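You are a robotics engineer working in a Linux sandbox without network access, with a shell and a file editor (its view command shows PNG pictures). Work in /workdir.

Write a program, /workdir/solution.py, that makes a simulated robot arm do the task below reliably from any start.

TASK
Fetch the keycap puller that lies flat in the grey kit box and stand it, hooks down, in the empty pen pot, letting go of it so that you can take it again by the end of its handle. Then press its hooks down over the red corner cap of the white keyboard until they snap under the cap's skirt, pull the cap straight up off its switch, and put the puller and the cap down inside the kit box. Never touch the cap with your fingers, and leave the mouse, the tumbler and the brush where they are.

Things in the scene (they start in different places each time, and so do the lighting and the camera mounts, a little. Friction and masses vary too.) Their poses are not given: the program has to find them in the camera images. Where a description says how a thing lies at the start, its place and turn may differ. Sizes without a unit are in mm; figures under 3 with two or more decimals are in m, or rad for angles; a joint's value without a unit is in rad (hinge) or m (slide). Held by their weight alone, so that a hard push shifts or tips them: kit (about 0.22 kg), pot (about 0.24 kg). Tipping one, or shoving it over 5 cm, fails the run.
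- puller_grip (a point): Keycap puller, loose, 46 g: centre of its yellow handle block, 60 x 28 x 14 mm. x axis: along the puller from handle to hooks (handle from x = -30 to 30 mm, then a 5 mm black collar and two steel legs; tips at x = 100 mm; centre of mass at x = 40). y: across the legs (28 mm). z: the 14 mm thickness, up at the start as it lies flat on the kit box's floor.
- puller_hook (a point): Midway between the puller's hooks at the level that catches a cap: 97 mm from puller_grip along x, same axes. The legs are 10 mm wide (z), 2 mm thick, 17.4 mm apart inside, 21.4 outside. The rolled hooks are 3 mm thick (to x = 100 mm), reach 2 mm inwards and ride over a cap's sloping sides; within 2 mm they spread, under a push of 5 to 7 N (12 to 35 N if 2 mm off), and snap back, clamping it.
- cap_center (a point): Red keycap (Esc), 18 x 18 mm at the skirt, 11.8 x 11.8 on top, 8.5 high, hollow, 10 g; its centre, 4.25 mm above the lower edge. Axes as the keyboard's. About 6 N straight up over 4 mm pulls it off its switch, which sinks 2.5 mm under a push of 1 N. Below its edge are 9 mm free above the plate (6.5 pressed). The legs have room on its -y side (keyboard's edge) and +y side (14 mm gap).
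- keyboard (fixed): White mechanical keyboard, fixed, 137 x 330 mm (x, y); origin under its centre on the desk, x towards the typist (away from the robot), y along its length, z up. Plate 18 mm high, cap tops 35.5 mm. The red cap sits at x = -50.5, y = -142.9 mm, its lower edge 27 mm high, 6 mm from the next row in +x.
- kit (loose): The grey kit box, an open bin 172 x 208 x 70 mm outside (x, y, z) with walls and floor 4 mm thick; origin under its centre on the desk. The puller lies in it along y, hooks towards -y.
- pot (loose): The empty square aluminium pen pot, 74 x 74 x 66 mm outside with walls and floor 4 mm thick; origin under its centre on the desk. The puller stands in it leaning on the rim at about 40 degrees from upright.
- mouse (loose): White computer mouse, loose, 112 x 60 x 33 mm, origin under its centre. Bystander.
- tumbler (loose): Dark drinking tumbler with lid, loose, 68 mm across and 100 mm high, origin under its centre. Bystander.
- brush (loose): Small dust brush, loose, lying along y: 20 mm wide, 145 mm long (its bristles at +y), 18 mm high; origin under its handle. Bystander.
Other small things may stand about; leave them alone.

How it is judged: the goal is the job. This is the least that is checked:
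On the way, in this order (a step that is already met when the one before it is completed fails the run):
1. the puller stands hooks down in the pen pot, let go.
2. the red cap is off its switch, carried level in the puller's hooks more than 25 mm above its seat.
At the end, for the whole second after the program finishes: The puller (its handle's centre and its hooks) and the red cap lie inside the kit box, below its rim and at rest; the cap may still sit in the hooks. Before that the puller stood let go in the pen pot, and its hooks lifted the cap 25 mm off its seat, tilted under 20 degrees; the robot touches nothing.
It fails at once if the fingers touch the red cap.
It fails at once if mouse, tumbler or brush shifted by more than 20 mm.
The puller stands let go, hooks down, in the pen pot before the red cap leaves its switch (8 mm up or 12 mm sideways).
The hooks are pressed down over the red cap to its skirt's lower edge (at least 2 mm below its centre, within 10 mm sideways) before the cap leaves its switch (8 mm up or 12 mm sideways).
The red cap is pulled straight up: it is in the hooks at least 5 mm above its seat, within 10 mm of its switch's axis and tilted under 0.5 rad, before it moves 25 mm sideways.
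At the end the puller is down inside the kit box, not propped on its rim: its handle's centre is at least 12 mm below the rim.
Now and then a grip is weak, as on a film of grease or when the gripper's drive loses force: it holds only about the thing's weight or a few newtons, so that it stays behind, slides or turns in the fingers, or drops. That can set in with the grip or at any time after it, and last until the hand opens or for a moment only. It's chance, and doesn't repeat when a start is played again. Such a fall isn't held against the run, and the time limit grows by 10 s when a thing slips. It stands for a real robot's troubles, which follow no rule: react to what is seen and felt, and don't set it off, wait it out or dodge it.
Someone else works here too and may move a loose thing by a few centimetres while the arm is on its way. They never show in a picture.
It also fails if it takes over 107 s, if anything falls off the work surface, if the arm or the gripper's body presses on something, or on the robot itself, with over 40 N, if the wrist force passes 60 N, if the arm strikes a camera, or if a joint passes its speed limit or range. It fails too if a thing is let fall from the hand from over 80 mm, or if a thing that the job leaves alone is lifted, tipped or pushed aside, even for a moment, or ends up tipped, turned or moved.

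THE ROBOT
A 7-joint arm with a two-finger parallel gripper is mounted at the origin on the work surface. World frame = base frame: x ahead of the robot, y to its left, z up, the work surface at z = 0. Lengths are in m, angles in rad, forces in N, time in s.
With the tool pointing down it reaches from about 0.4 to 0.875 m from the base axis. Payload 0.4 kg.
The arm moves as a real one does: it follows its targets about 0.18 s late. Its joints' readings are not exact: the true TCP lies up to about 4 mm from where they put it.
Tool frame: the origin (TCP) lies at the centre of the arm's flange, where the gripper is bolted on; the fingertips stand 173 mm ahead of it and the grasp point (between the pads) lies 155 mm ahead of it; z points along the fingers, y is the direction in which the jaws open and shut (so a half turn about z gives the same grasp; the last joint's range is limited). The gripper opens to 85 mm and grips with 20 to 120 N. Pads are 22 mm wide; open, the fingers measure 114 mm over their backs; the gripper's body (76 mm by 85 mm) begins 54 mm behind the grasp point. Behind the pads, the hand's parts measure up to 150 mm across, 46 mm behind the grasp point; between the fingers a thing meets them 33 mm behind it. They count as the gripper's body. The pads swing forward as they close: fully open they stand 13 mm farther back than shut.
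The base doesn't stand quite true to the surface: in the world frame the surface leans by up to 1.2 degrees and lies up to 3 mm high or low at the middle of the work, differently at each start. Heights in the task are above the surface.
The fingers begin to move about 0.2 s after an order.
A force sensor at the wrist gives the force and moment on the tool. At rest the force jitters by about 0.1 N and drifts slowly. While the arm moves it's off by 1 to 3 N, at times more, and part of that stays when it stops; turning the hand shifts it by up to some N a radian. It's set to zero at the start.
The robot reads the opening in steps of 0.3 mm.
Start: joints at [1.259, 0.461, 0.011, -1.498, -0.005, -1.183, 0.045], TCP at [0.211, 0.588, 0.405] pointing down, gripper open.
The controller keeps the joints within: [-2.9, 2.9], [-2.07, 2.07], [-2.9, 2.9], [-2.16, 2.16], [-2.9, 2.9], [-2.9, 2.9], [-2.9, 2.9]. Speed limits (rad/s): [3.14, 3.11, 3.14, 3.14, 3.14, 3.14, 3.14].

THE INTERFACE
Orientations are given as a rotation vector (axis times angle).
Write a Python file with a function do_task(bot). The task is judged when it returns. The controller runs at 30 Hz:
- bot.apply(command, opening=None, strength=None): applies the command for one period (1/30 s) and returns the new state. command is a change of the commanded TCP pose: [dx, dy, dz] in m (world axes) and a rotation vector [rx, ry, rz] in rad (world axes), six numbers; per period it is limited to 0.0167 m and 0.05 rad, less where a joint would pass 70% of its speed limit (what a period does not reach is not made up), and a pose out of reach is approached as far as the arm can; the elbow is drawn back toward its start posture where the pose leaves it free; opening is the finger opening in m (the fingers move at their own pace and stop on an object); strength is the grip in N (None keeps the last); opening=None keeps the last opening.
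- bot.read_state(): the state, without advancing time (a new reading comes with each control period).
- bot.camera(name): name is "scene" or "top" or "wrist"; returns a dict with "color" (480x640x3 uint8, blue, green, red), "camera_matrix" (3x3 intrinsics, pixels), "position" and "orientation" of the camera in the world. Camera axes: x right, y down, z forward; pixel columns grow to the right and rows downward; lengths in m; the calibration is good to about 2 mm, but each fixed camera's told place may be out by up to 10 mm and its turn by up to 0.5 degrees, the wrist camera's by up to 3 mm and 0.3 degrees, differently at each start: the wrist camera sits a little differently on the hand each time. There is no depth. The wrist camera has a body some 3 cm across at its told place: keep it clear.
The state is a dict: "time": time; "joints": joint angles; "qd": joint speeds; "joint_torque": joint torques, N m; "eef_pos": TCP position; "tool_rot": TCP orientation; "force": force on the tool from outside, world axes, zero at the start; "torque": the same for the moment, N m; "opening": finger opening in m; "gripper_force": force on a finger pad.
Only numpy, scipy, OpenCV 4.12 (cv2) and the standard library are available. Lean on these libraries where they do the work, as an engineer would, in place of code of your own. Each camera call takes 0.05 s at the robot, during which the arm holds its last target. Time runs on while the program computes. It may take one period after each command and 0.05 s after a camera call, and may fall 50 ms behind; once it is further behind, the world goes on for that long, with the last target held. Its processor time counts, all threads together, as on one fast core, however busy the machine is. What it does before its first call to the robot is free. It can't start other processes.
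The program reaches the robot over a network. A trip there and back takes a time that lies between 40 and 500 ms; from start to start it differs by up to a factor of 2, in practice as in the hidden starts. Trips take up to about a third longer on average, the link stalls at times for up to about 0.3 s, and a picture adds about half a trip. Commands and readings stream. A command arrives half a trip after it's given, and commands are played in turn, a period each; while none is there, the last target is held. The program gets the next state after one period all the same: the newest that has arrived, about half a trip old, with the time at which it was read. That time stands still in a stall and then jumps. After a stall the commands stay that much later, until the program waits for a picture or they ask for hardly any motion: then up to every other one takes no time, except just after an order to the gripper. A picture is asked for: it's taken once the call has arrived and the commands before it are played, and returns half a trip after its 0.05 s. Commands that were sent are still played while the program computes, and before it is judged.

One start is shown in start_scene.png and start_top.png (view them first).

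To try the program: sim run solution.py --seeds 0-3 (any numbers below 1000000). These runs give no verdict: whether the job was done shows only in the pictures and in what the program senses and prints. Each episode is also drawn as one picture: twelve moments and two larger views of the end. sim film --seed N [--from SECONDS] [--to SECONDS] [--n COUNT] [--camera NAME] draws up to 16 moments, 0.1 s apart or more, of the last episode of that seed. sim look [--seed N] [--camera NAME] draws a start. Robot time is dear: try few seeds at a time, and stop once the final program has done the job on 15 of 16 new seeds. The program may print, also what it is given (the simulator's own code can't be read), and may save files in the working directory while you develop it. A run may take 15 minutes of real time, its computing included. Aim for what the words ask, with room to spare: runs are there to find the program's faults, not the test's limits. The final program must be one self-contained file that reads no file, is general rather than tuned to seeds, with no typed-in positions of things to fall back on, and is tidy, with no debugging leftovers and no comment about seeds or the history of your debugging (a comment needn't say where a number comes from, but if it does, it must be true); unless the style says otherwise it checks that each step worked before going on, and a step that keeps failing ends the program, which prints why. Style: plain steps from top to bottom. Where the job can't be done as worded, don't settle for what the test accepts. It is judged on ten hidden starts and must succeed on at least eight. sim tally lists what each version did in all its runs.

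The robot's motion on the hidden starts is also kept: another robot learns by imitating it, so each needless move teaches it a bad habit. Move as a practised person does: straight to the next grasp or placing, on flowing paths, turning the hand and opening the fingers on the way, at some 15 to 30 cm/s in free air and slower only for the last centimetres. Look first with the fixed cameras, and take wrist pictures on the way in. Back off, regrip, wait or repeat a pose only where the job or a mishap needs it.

View /workdir/start_scene.png

View /workdir/start_top.png

```bash
cd /workdir; ls -la; sim --help; sim run --help; sim film --help; sim look --help; nproc; python3 -c "import cv2,scipy,numpy;print(cv2.__version__,scipy.__version__,numpy.__version__)"
```

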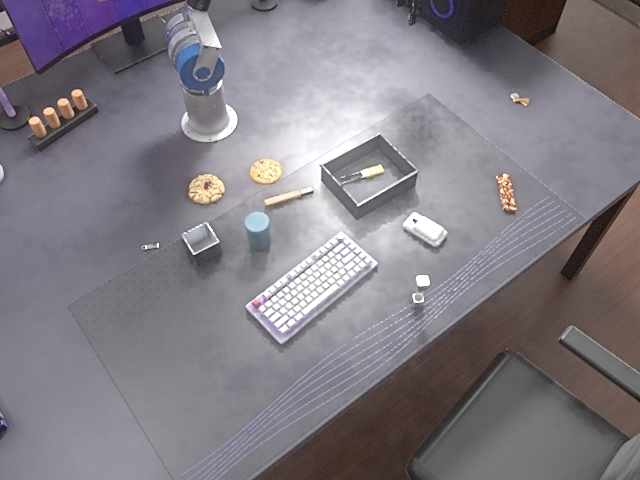

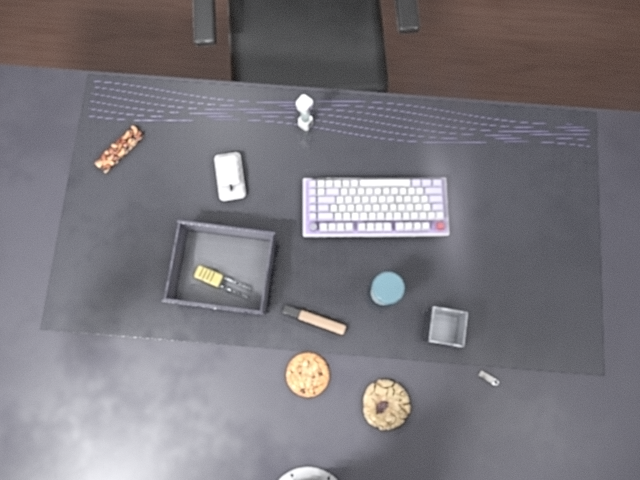

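```text
total 824
drwxr-xr-x  3 agent agent   4096 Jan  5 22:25 .
drwxr-xr-x 23 root  root    4096 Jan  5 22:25 ..
drwxr-xr-x  2 agent agent   4096 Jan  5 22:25 pics
-rw-r--r--  1 agent agent 433431 Jan  1  1970 start_scene.png
-rw-r--r--  1 agent agent 395457 Jan  1  1970 start_top.png
usage: sim [-h] {run,look,film,tally} ...

positional arguments:
  {run,look,film,tally}

options:
  -h, --help            show this help message and exit
usage: sim run [-h] [--seeds SEEDS] [--film] program

positional arguments:
  program

options:
  -h, --help     show this help message and exit
  --seeds SEEDS
  --film
usage: sim film [-h] [--seed SEED] [--from START] [--to STOP] [--n N]
                [--camera CAMERA]

options:
  -h, --help       show this help message and exit
  --seed SEED
  --from START
  --to STOP
  --n N
  --camera CAMERA
usage: sim look [-h] [--seed SEED] [--camera CAMERA]

options:
  -h, --help       show this help message and exit
  --seed SEED
  --camera CAMERA
4
4.12.0 1.16.1 2.3.5
```

```bash
cd /workdir; mkdir -p d; cat > probe.py <<'E'
import numpy as np, cv2, pickle, time, os
def do_task(bot):
    s=bot.read_state(); print(s)
    out={'s':s}
    for n in ['scene','top','wrist']:
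        c=bot.camera(n); out[n]=c
        print(n,c['camera_matrix'],c['position'],c['orientation'],[k for k in c], bot.read_state()['time'])
    k=len([f for f in os.listdir('d') if f.startswith('start')])
    pickle.dump(out,open('d/start_%d_%d.pkl'%(k,int(abs(out['top']['position'][0])*1e6)),'wb'))
E
time sim run probe.py --seeds 0-1; ls d pics; sim look --seed 2 --camera top
```

```text
seed 0: ran (2.26 s)
  peaks (forces smoothed over 0.04 s; joint_speed as a share of its limit): {'wrist_N': 0.01, 'joint_speed': 0.0}
  printed:
    {'time': 0.0, 'joints': array([ 1.25919856,  0.46118368,  0.01159223, -1.49912632, -0.00541283,
           -1.18279624,  0.04500566]), 'qd': array([-0.00362769, -0.00156693, -0.00311628, -0.00021615,  0.00130963,
            0.0043957 ,  0.0005168 ]), 'joint_torque': array([-1.05468598e-01, -2.71614181e+01, -1.07201537e+00,  1.03471277e+01,
           -4.26835856e-01, -2.48323653e-02,  4.94699923e-02]), 'eef_pos': array([0.21056493, 0.58828931, 0.40393322]), 'tool_rot': array([ 2.56802525e+00,  1.80828804e+00, -1.98558773e-03]), 'force': array([0., 0., 0.]), 'torque': array([-0.00153683, -0.00099408, -0.00231163]), 'gripper_force': 0.0, 'opening': 0.08544900000000001}
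    scene [[619.96559777   0.         315.06289205]
     [  0.         619.96559777 235.0963883 ]
     [  0.           0.           1.        ]] [ 1.28349357 -0.61591966  1.39346108] [-2.30161225 -1.11510016  0.33960237] ['color', 'camera_matrix', 'position', 'orientation'] 0.2417
    top [[526.38126598   0.         322.18382346]
     [  0.         526.38126598 241.3835527 ]
     [  0.           0.           1.        ]] [ 0.32631937 -0.02192712  1.19687957] [-2.13049506  2.09044481 -0.20357958] ['color', 'camera_matrix', 'position', 'orientation'] 0.5583
    wrist [[355.20696039   0.         323.39234938]
     [  0.         355.20696039 237.20649184]
     [  0.           0.           1.        ]] [0.22059462 0.65626118 0.37243457] [ 2.83180198 -0.49210234 -0.06721376] ['color', 'camera_matrix', 'position', 'orientation'] 0.8667
seed 1: ran (1.93 s)
  peaks (forces smoothed over 0.04 s; joint_speed as a share of its limit): {'wrist_N': 0.07, 'joint_speed': 0.0}
  printed:
    {'time': 0.0, 'joints': array([ 1.25921622,  0.46117246,  0.01159553, -1.49910108, -0.00540706,
           -1.18279989,  0.04499844]), 'qd': array([-0.0030606 , -0.00015572,  0.00386691,  0.00285255,  0.00264708,
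            0.00307852,  0.00112108]), 'joint_torque': array([-5.05568178e-01, -3.33270347e+01, -1.15366735e+00,  1.34773288e+01,
           -4.01487237e-01,  2.76924480e-02,  4.85995652e-02]), 'eef_pos': array([0.21055405, 0.58829916, 0.40395026]), 'tool_rot': array([ 2.56802287e+00,  1.80833541e+00, -1.95117543e-03]), 'force': array([0., 0., 0.]), 'torque': array([ 0.00228114, -0.00521915,  0.00154414]), 'gripper_force': 0.0, 'opening': 0.08544900000000001}
    scene [[619.96559777   0.         315.06289205]
     [  0.         619.96559777 235.0963883 ]
     [  0.           0.           1.        ]] [ 1.29188993 -0.57692943  1.3829577 ] [-2.35032851 -1.08645344  0.35750677] ['color', 'camera_matrix', 'position', 'orientation'] 0.15
    top [[526.38126598   0.         322.18382346]
     [  0.         526.38126598 241.3835527 ]
     [  0.           0.           1.        ]] [0.33976521 0.01486822 1.17663824] [-1.99361713  2.24809198 -0.21744694] ['color', 'camera_matrix', 'position', 'orientation'] 0.3583
    wrist [[355.20696039   0.         323.39234938]
     [  0.         355.20696039 237.20649184]
     [  0.           0.           1.        ]] [0.2206562  0.65650965 0.37282729] [ 2.83258587 -0.49220709 -0.06708997] ['color', 'camera_matrix', 'position', 'orientation'] 0.5833
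2 run
d:
start_0_339765.pkl
start_1_326319.pkl

pics:
picture: /workdir/pics/look_1.png

real	0m4.662s
user	0m0.022s
sys	0m0.010s
```

```bash
cd /workdir; for s in 3 4 5 6 7 8 9 10; do sim look --seed $s --camera top; done; ls pics; python3 -c "
import cv2,numpy as np
im=[cv2.imread('pics/look_%d.png'%i) for i in range(1,10)]
print(im[0].shape)
cv2.imwrite('m.png',np.vstack([np.hstack(im[i:i+3]) for i in (0,3,6)]))
import pickle,glob
from scipy.spatial.transform import Rotation as R
for f in glob.glob('d/start*'):
    d=pickle.load(open(f,'rb'));s=d['s'];Rt=R.from_rotvec(s['tool_rot'])
    print(Rt.as_matrix().round(3),Rt.inv().apply(d['wrist']['position']-s['eef_pos']),(Rt.inv()*R.from_rotvec(d['wrist']['orientation'])).as_matrix().round(3))
cv2.imwrite('w.png',d['wrist']['color'])
"
```

View /workdir/m.png

View /workdir/w.png

```text
picture: /workdir/pics/look_2.png
picture: /workdir/pics/look_3.png
picture: /workdir/pics/look_4.png
picture: /workdir/pics/look_5.png
picture: /workdir/pics/look_6.png
picture: /workdir/pics/look_7.png
picture: /workdir/pics/look_8.png
picture: /workdir/pics/look_9.png
look_1.png
look_2.png
look_3.png
look_4.png
look_5.png
look_6.png
look_7.png
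look_8.png
look_9.png
(480, 640, 3)
[[ 0.337  0.941 -0.001]
 [ 0.941 -0.337 -0.001]
 [-0.001 -0.    -1.   ]] [ 0.06766979 -0.01347442  0.03102586] [[-0.    -0.964 -0.265]
 [ 1.    -0.    -0.   ]
 [ 0.    -0.265  0.964]]
[[ 0.337  0.941 -0.001]
 [ 0.941 -0.337 -0.001]
 [-0.001 -0.    -1.   ]] [ 0.06742192 -0.01346416  0.0313996 ] [[-0.    -0.964 -0.266]
 [ 1.    -0.    -0.   ]
 [ 0.    -0.266  0.964]]
```

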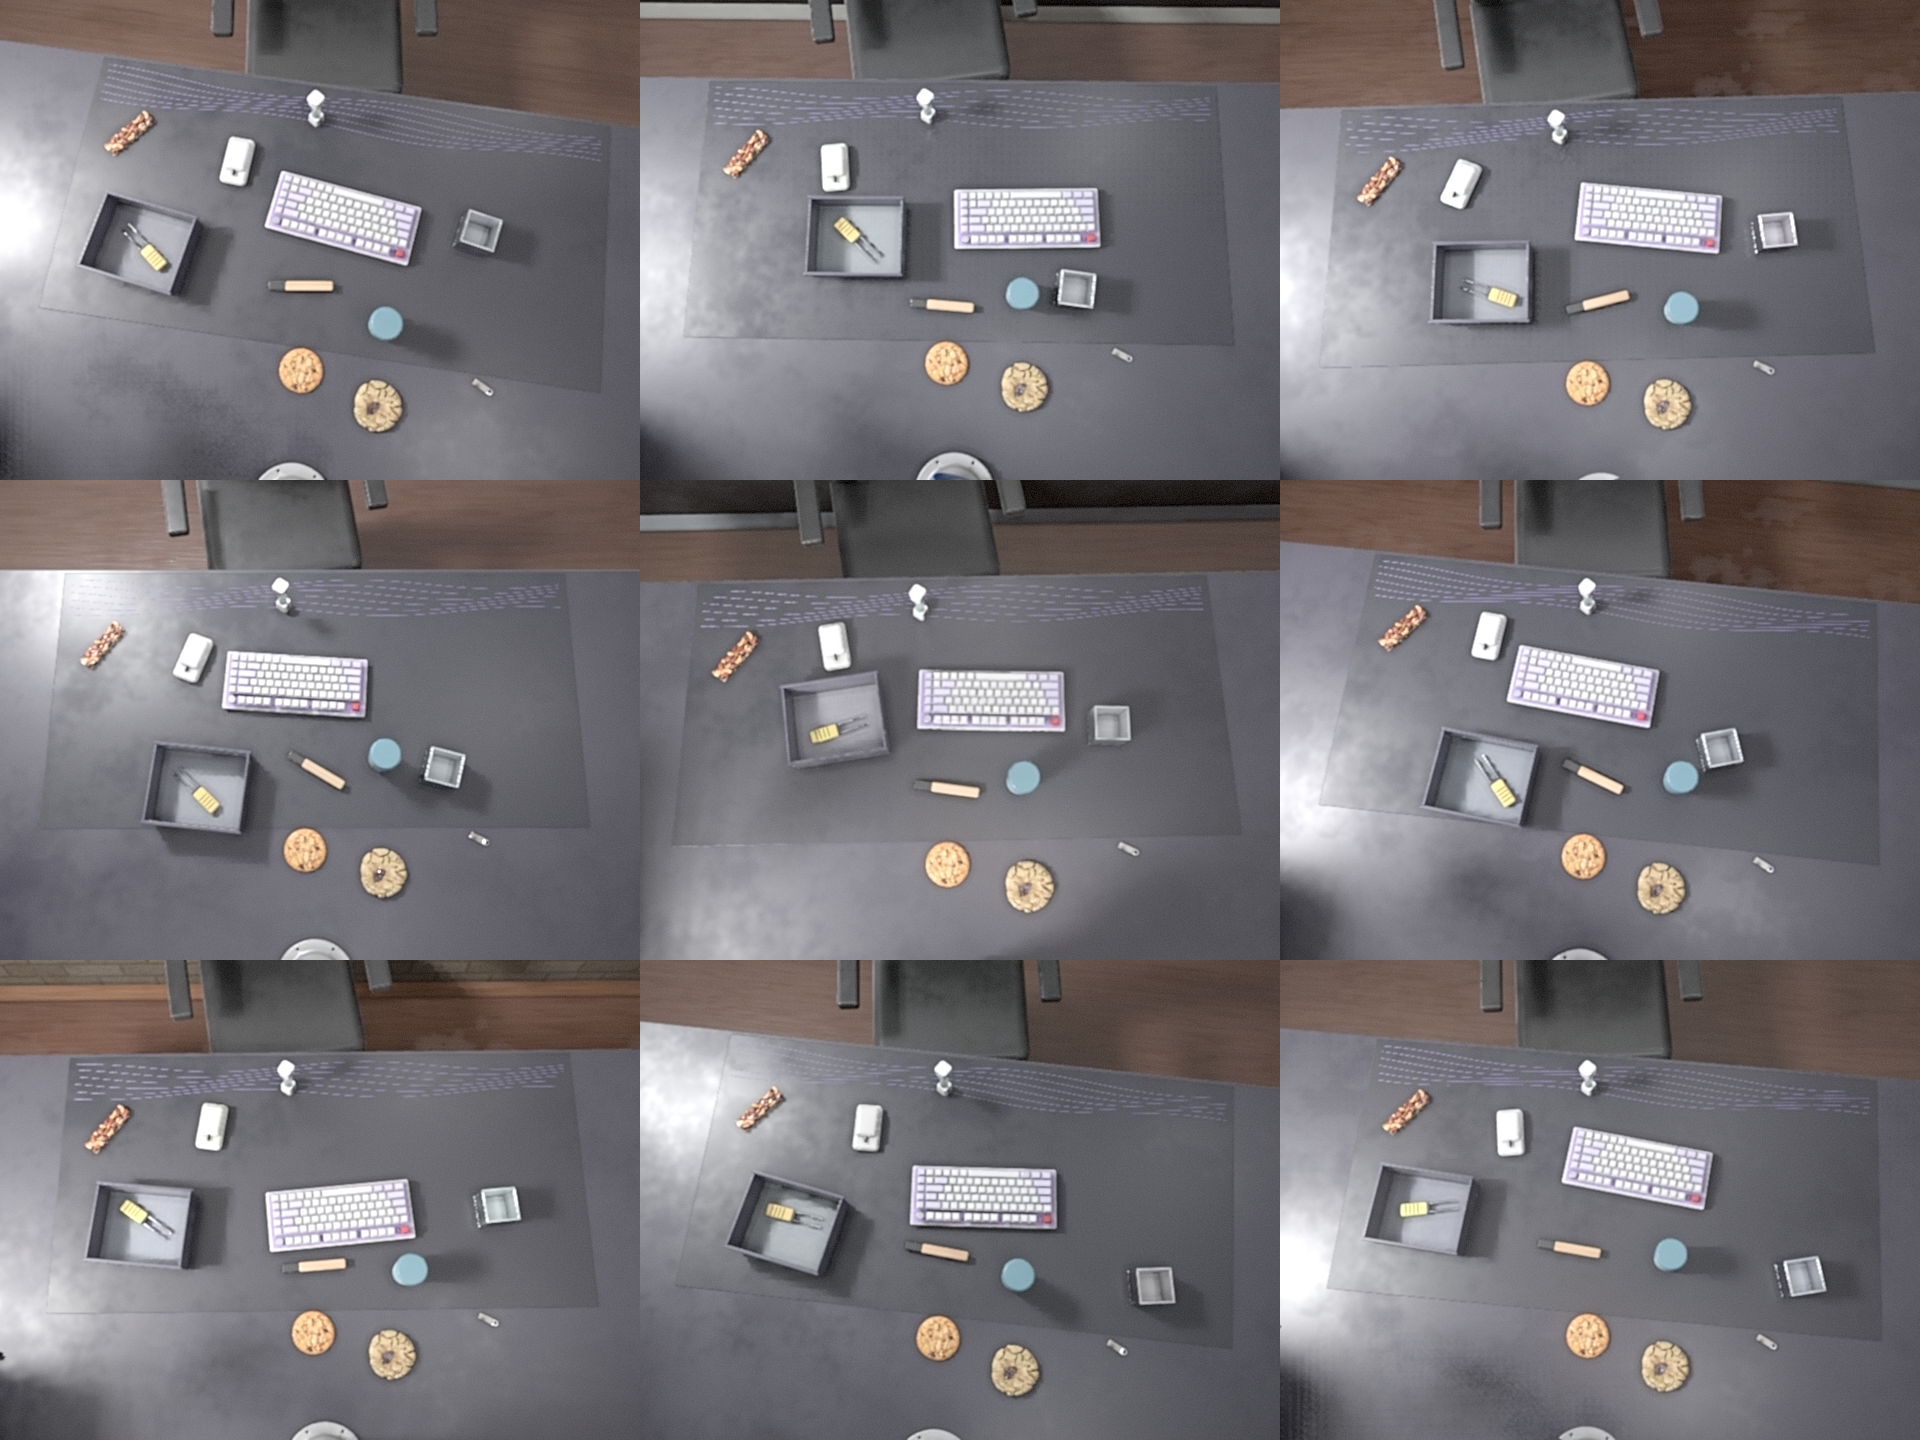

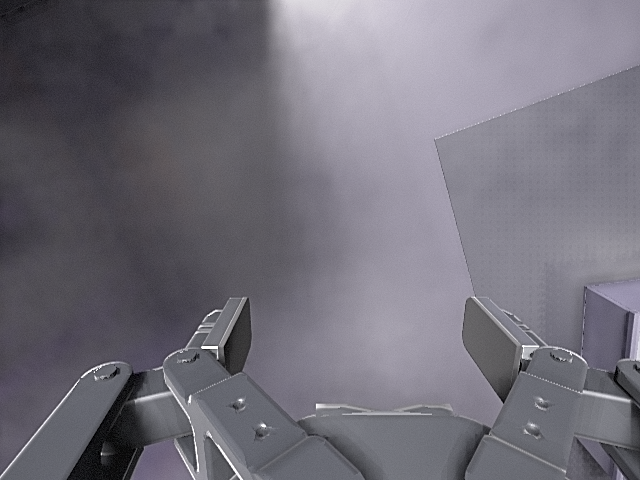

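```bash
cd /workdir; rm d/*; cat > probe.py <<'E'
import numpy as np, cv2, pickle, time, os
def do_task(bot):
    out={'s':bot.read_state()}
    for n in ['scene','top','wrist']:
        out[n]=bot.camera(n)
    print(bot.read_state()['time'])
    pickle.dump(out,open('d/start_%s.pkl'%open('seed.txt').read().strip(),'wb'))
E
for s in $(seq 0 13); do echo $s > seed.txt; sim run probe.py --seeds $s | sed -n 4p; done
cat > probe2.py <<'E'
import numpy as np, pickle
def do_task(bot):
    log=[]
    def mv(d,n):
        u=np.linspace(0,1,n+1); s=10*u**3-15*u**4+6*u**5
        for k in np.diff(s): log.append((np.array(d)*k,bot.apply(np.array(d)*k)))
        for k in range(15): log.append((np.zeros(6),bot.apply(np.zeros(6))))
    mv([.3,-.3,0,0,0,-2.5],70)
    mv([0,-.4,-.05,0.7,0,0],60)
    mv([.15,-.1,0,-0.7,0,0],40)
    mv([-.2,0,0,0,-.7,0],40)
    pickle.dump(log,open('d/kin.pkl','wb'))
E
sim run probe2.py --seeds 0
python3 -c "
import cv2,numpy as np,pickle
D=[pickle.load(open('d/start_%d.pkl'%i,'rb')) for i in range(14)]
im=[D[i]['scene']['color'] for i in (1,2,3,5,7,9,11,12,13)]
cv2.imwrite('m.png',np.vstack([np.hstack(im[i:i+3]) for i in (0,3,6)]))
"
```

View /workdir/m.png

```text
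    0.8667
    0.5833
    0.6167
    0.7417
    0.7417
    0.775
    0.5417
    0.6583
    0.5917
    0.5917
    0.5333
    0.6583
    0.6083
    0.6917
seed 0: ran (10.42 s)
  peaks (forces smoothed over 0.04 s; joint_speed as a share of its limit): {'wrist_N': 0.84, 'joint_speed': 0.43}
seed 0 drawn, picture: /workdir/pics/film_17_0.png
1 run
```

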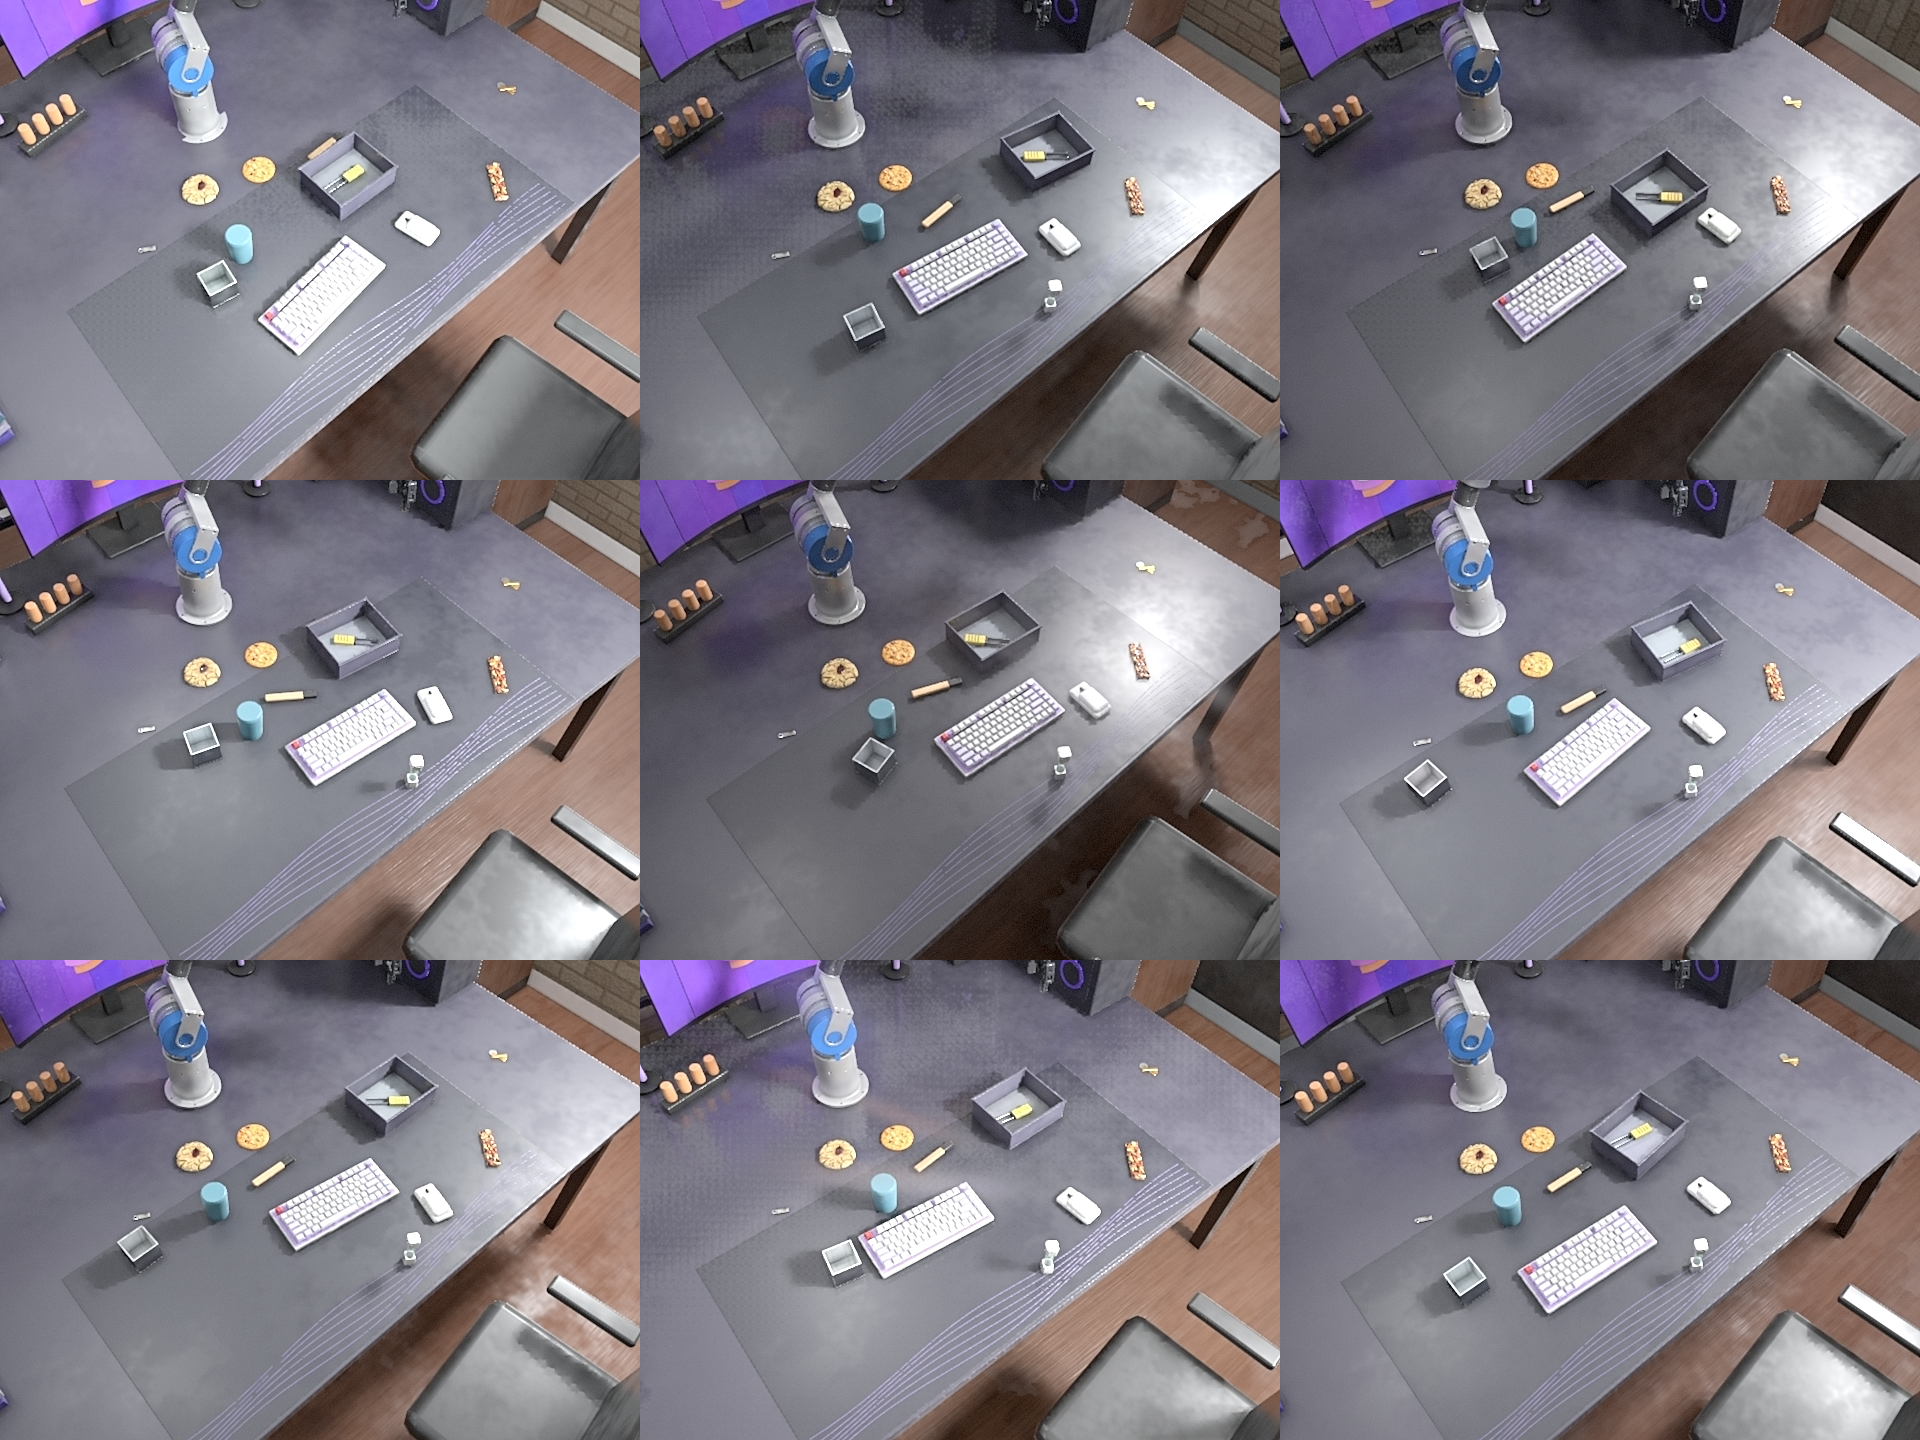

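```bash
cd /workdir; cat > kin.py <<'E'
import numpy as np,pickle
from scipy.spatial.transform import Rotation as R
from scipy.optimize import least_squares
np.set_printoptions(precision=4,suppress=True,linewidth=150)
L=pickle.load(open('d/kin.pkl','rb'))
Q=np.array([s['joints'] for c,s in L]);P=np.array([s['eef_pos'] for c,s in L]);RR=R.from_rotvec([s['tool_rot'] for c,s in L])
ax=np.array([[0,0,1],[0,1,0],[0,0,1],[0,-1,0],[0,0,1],[0,-1,0],[0,0,1.]])
r=R.identity(len(Q));A=[r.as_matrix()]
for i in range(7):
    r=r*R.from_rotvec(Q[:,i:i+1]*ax[i]);A.append(r.as_matrix())
e=(r.inv()*RR).as_rotvec();print(e[::30])
A=np.concatenate(A,2).reshape(-1,24)
for cols in ([2,8,14,20],[2,8,14,20,9,12],[2,8,14,20,9,12,3,15,18,4,10,16]):
    x=np.linalg.lstsq(A[:,cols],P.ravel(),rcond=None)[0];print(x,np.abs(A[:,cols]@x-P.ravel()).max())
C=P[0]+np.cumsum([c[:3] for c,s in L],0)
for i in range(0,len(L),6): print(i,round(L[i][1]['time'],2),Q[i],(C[i]-P[i])*1000,L[i][1]['force'])
E
python3 kin.py
```

View /workdir/pics/film_17_0.png

```text
[[-0.     -0.      3.1412]
 [-0.      0.      3.1412]
 [ 0.      0.      3.1412]
 [ 0.      0.      3.1412]
 [-0.     -0.      3.1412]
 [-0.     -0.      3.1412]
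 [-0.     -0.      3.1412]
 [-0.      0.      3.1412]
 [-0.     -0.      3.1412]]
[0.3446 0.3787 0.4748 0.099 ] 0.02953628083179613
[ 0.4336  0.3999  0.5279  0.1093 -0.0173  0.0922] 0.02751030498047341
[ 0.2726  0.4756  0.4453  0.1252 -0.     -0.     -0.      0.     -0.      0.0761 -0.0598 -0.0415] 9.992007221626409e-16
0 0.0 [ 1.2592  0.4612  0.0116 -1.4991 -0.0054 -1.1828  0.045 ] [ 0.0086 -0.0086  0.    ] [0. 0. 0.]
6 0.14 [ 1.2592  0.4612  0.0116 -1.4991 -0.0054 -1.1828  0.045 ] [ 2.5672 -2.5674 -0.0026] [0.1031 0.0685 0.0138]
12 0.33 [ 1.2592  0.4612  0.0116 -1.4991 -0.0054 -1.1828  0.0464] [ 14.2582 -14.2603   0.0004] [-0.1223  0.1296  0.0434]
18 0.54 [ 1.2592  0.4609  0.004  -1.5022 -0.0017 -1.1809  0.0699] [ 35.4488 -35.8105   0.8816] [-0.5041  0.368  -1.3842]
24 0.75 [ 1.2527  0.4505 -0.0246 -1.5193  0.0118 -1.1742  0.1429] [ 57.967  -58.0632   0.6609] [-2.0863 -1.1905  0.9653]
30 0.94 [ 1.2385  0.4358 -0.0736 -1.5449  0.0339 -1.1642  0.2734] [ 78.2968 -78.7159   0.4693] [ 0.191  -1.7357 -1.5856]
36 1.15 [ 1.2084  0.4194 -0.1446 -1.5762  0.0639 -1.1526  0.4569] [ 88.2401 -89.2298   0.2401] [ 3.4841 -0.9152 -0.0251]
42 1.34 [ 1.1606  0.4098 -0.2121 -1.5984  0.0917 -1.1447  0.6201] [ 91.5349 -93.0627  -0.062 ] [ 1.9039 -1.0323 -2.8467]
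48 1.55 [ 1.0909  0.4089 -0.2798 -1.606   0.1214 -1.142   0.7883] [ 81.088  -82.2446  -1.963 ] [ 3.4906 -2.1258  0.7781]
54 1.75 [ 1.0177  0.4187 -0.3357 -1.5999  0.15   -1.1437  0.955 ] [ 65.2799 -63.0196  -3.2483] [ 3.585  -3.982  -0.4382]
60 1.95 [ 0.9515  0.4432 -0.3792 -1.576   0.1768 -1.1519  1.1315] [ 43.3158 -40.7809  -3.0351] [ 6.0528 -7.1283 -1.0173]
66 2.15 [ 0.8975  0.4643 -0.4012 -1.5527  0.1935 -1.16    1.2742] [ 21.6605 -18.8228  -2.7933] [ 2.1724 -6.8432 -0.7624]
72 2.34 [ 0.8604  0.4736 -0.4033 -1.5399  0.1968 -1.1643  1.3572] [ 7.2973 -3.5047 -2.951 ] [ 3.1479 -7.1938 -0.1713]
78 2.55 [ 0.8342  0.4747 -0.3848 -1.5353  0.1891 -1.1657  1.396 ] [ 1.297   1.0036 -2.2505] [ 2.318  -8.2677 -0.0968]
84 2.75 [ 0.8163  0.4747 -0.3581 -1.5353  0.1748 -1.1657  1.4103] [-0.306  -0.8117  0.3253] [ 2.462  -7.8203 -0.6086]
90 2.93 [ 0.8013  0.4714 -0.3363 -1.537   0.1624 -1.1639  1.4194] [-1.2676 -4.8765  0.6848] [ 2.455  -8.0652 -0.1624]
96 3.15 [ 0.7846  0.4602 -0.3127 -1.544   0.1495 -1.1613  1.4283] [ -0.4847 -23.4841  -3.2622] [ 2.6016 -8.174  -0.378 ]
102 3.35 [ 0.7617  0.4476 -0.2921 -1.5585  0.1462 -1.1512  1.4227] [ -0.1795 -59.6979  -7.8593] [ 1.8895 -8.6929  0.0942]
108 3.55 [ 0.7108  0.4203 -0.2735 -1.5974  0.1722 -1.1218  1.3712] [ -0.2082 -98.5233 -12.7049] [ 2.9249 -8.7653 -1.4275]
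114 3.75 [ 0.6165  0.3797 -0.2549 -1.6581  0.241  -1.0814  1.2534] [  -0.357  -127.5011  -16.5787] [ 2.2753 -7.6812 -0.6918]
120 3.94 [ 0.4793  0.3427 -0.237  -1.718   0.3493 -1.0603  1.0724] [  -0.4711 -140.7476  -18.7252] [ 1.6027 -6.5844 -2.7245]
126 4.13 [ 0.3079  0.3264 -0.2214 -1.7578  0.4788 -1.0821  0.8512] [  -0.7866 -132.9987  -18.243 ] [  2.3005 -11.8881  -1.8955]
132 4.33 [ 0.123   0.3314 -0.2077 -1.768   0.597  -1.1562  0.6343] [   0.4273 -102.754   -18.7538] [ 1.6298 -7.8611 -1.183 ]
138 4.53 [-0.0354  0.3632 -0.1913 -1.7585  0.6726 -1.2477  0.4766] [  2.7554 -61.9982 -11.9498] [ 3.2522 -6.1679 -2.9546]
144 4.75 [-0.1544  0.3962 -0.1679 -1.7359  0.7102 -1.3234  0.3826] [  3.0289 -21.5086  -6.5303] [ 1.6413 -8.9264 -1.3266]
150 4.95 [-0.2124  0.4106 -0.1438 -1.7243  0.7188 -1.3551  0.3511] [ 2.5959 -3.5846 -3.943 ] [ 2.5203 -7.238  -2.1966]
156 5.15 [-0.2365  0.4153 -0.1198 -1.7215  0.7185 -1.3596  0.3478] [ 0.5033 -1.2569 -1.9553] [ 1.7504 -7.2269 -2.6818]
162 5.33 [-0.2519  0.4153 -0.1001 -1.7215  0.7108 -1.3581  0.3515] [-0.0432 -1.1001 -1.1257] [ 2.3025 -7.1526 -2.4621]
168 5.55 [-0.269   0.4153 -0.0788 -1.7233  0.703  -1.3524  0.3575] [10.2687 -7.8404  0.4812] [ 2.3031 -6.9804 -1.6039]
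174 5.75 [-0.2817  0.4138 -0.0618 -1.7257  0.6888 -1.3445  0.3666] [ 39.4442 -26.3966   1.7068] [ 2.3124 -7.4595 -1.644 ]
180 5.94 [-0.2843  0.4186 -0.054  -1.6934  0.6338 -1.3201  0.3959] [ 68.8017 -44.5489  -3.7563] [ 3.62   -6.4523 -0.5065]
186 6.14 [-0.274   0.461  -0.0552 -1.6116  0.5135 -1.2751  0.4565] [ 77.296  -49.5452  -4.8171] [ 0.4734 -6.5786 -1.1263]
192 6.34 [-0.2458  0.5285 -0.0764 -1.5004  0.3541 -1.2282  0.5333] [ 61.1537 -38.8491  -4.6779] [ 0.574  -8.9493  0.1021]
198 6.54 [-0.2185  0.5986 -0.1034 -1.3955  0.208  -1.1955  0.6008] [ 30.6637 -18.5708  -4.0781] [  0.7874 -10.4646  -0.4832]
204 6.74 [-0.2054  0.6439 -0.1176 -1.3311  0.1172 -1.1797  0.642 ] [ 8.517  -4.0577 -3.2478] [ 2.6654 -8.92    0.3353]
210 6.93 [-0.2041  0.6574 -0.1182 -1.3131  0.0844 -1.1752  0.658 ] [ 2.1747  0.6937 -2.6021] [ 2.3568 -8.0452  0.5205]
216 7.15 [-0.2048  0.6585 -0.1087 -1.312   0.0714 -1.1737  0.6657] [-0.2553 -1.5814 -1.9468] [ 2.6217 -7.3846  0.6985]
222 7.35 [-0.213   0.6585 -0.0955 -1.312   0.0629 -1.1729  0.671 ] [-12.6577  -1.2617  -1.093 ] [ 2.6958 -8.1937  0.2444]
228 7.55 [-0.2216  0.6577 -0.0848 -1.3196  0.0577 -1.1633  0.6739] [-47.3139  -0.0386   2.1689] [ 3.3772 -7.8681 -0.3223]
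234 7.74 [-0.2306  0.6216 -0.0802 -1.3837  0.0675 -1.0913  0.6602] [-86.0644   0.3393   4.2024] [ 2.3835 -7.5868  0.2099]
240 7.95 [-0.2523  0.5255 -0.0779 -1.5385  0.1238 -0.9084  0.5982] [-101.2015    0.2995    3.702 ] [ 2.0437 -7.7179  1.1623]
246 8.14 [-0.3059  0.4057 -0.0548 -1.7212  0.2362 -0.6929  0.4695] [-86.6815   0.2409   2.4699] [ 0.757  -9.1009  0.9655]
252 8.34 [-0.4173  0.2869  0.0148 -1.8895  0.4386 -0.5102  0.24  ] [-46.8563   0.0969   1.1546] [ 1.1616 -9.4109  3.4661]
258 8.54 [-0.5337  0.2109  0.0885 -1.9902  0.6597 -0.4247 -0.0044] [-13.1185   0.696    0.1272] [ 1.6381 -8.1668  1.5779]
264 8.75 [-0.5767  0.1867  0.1116 -2.0222  0.7602 -0.4042 -0.1147] [-1.447   1.1405  0.0483] [ 2.1743 -8.1144  2.2333]
```

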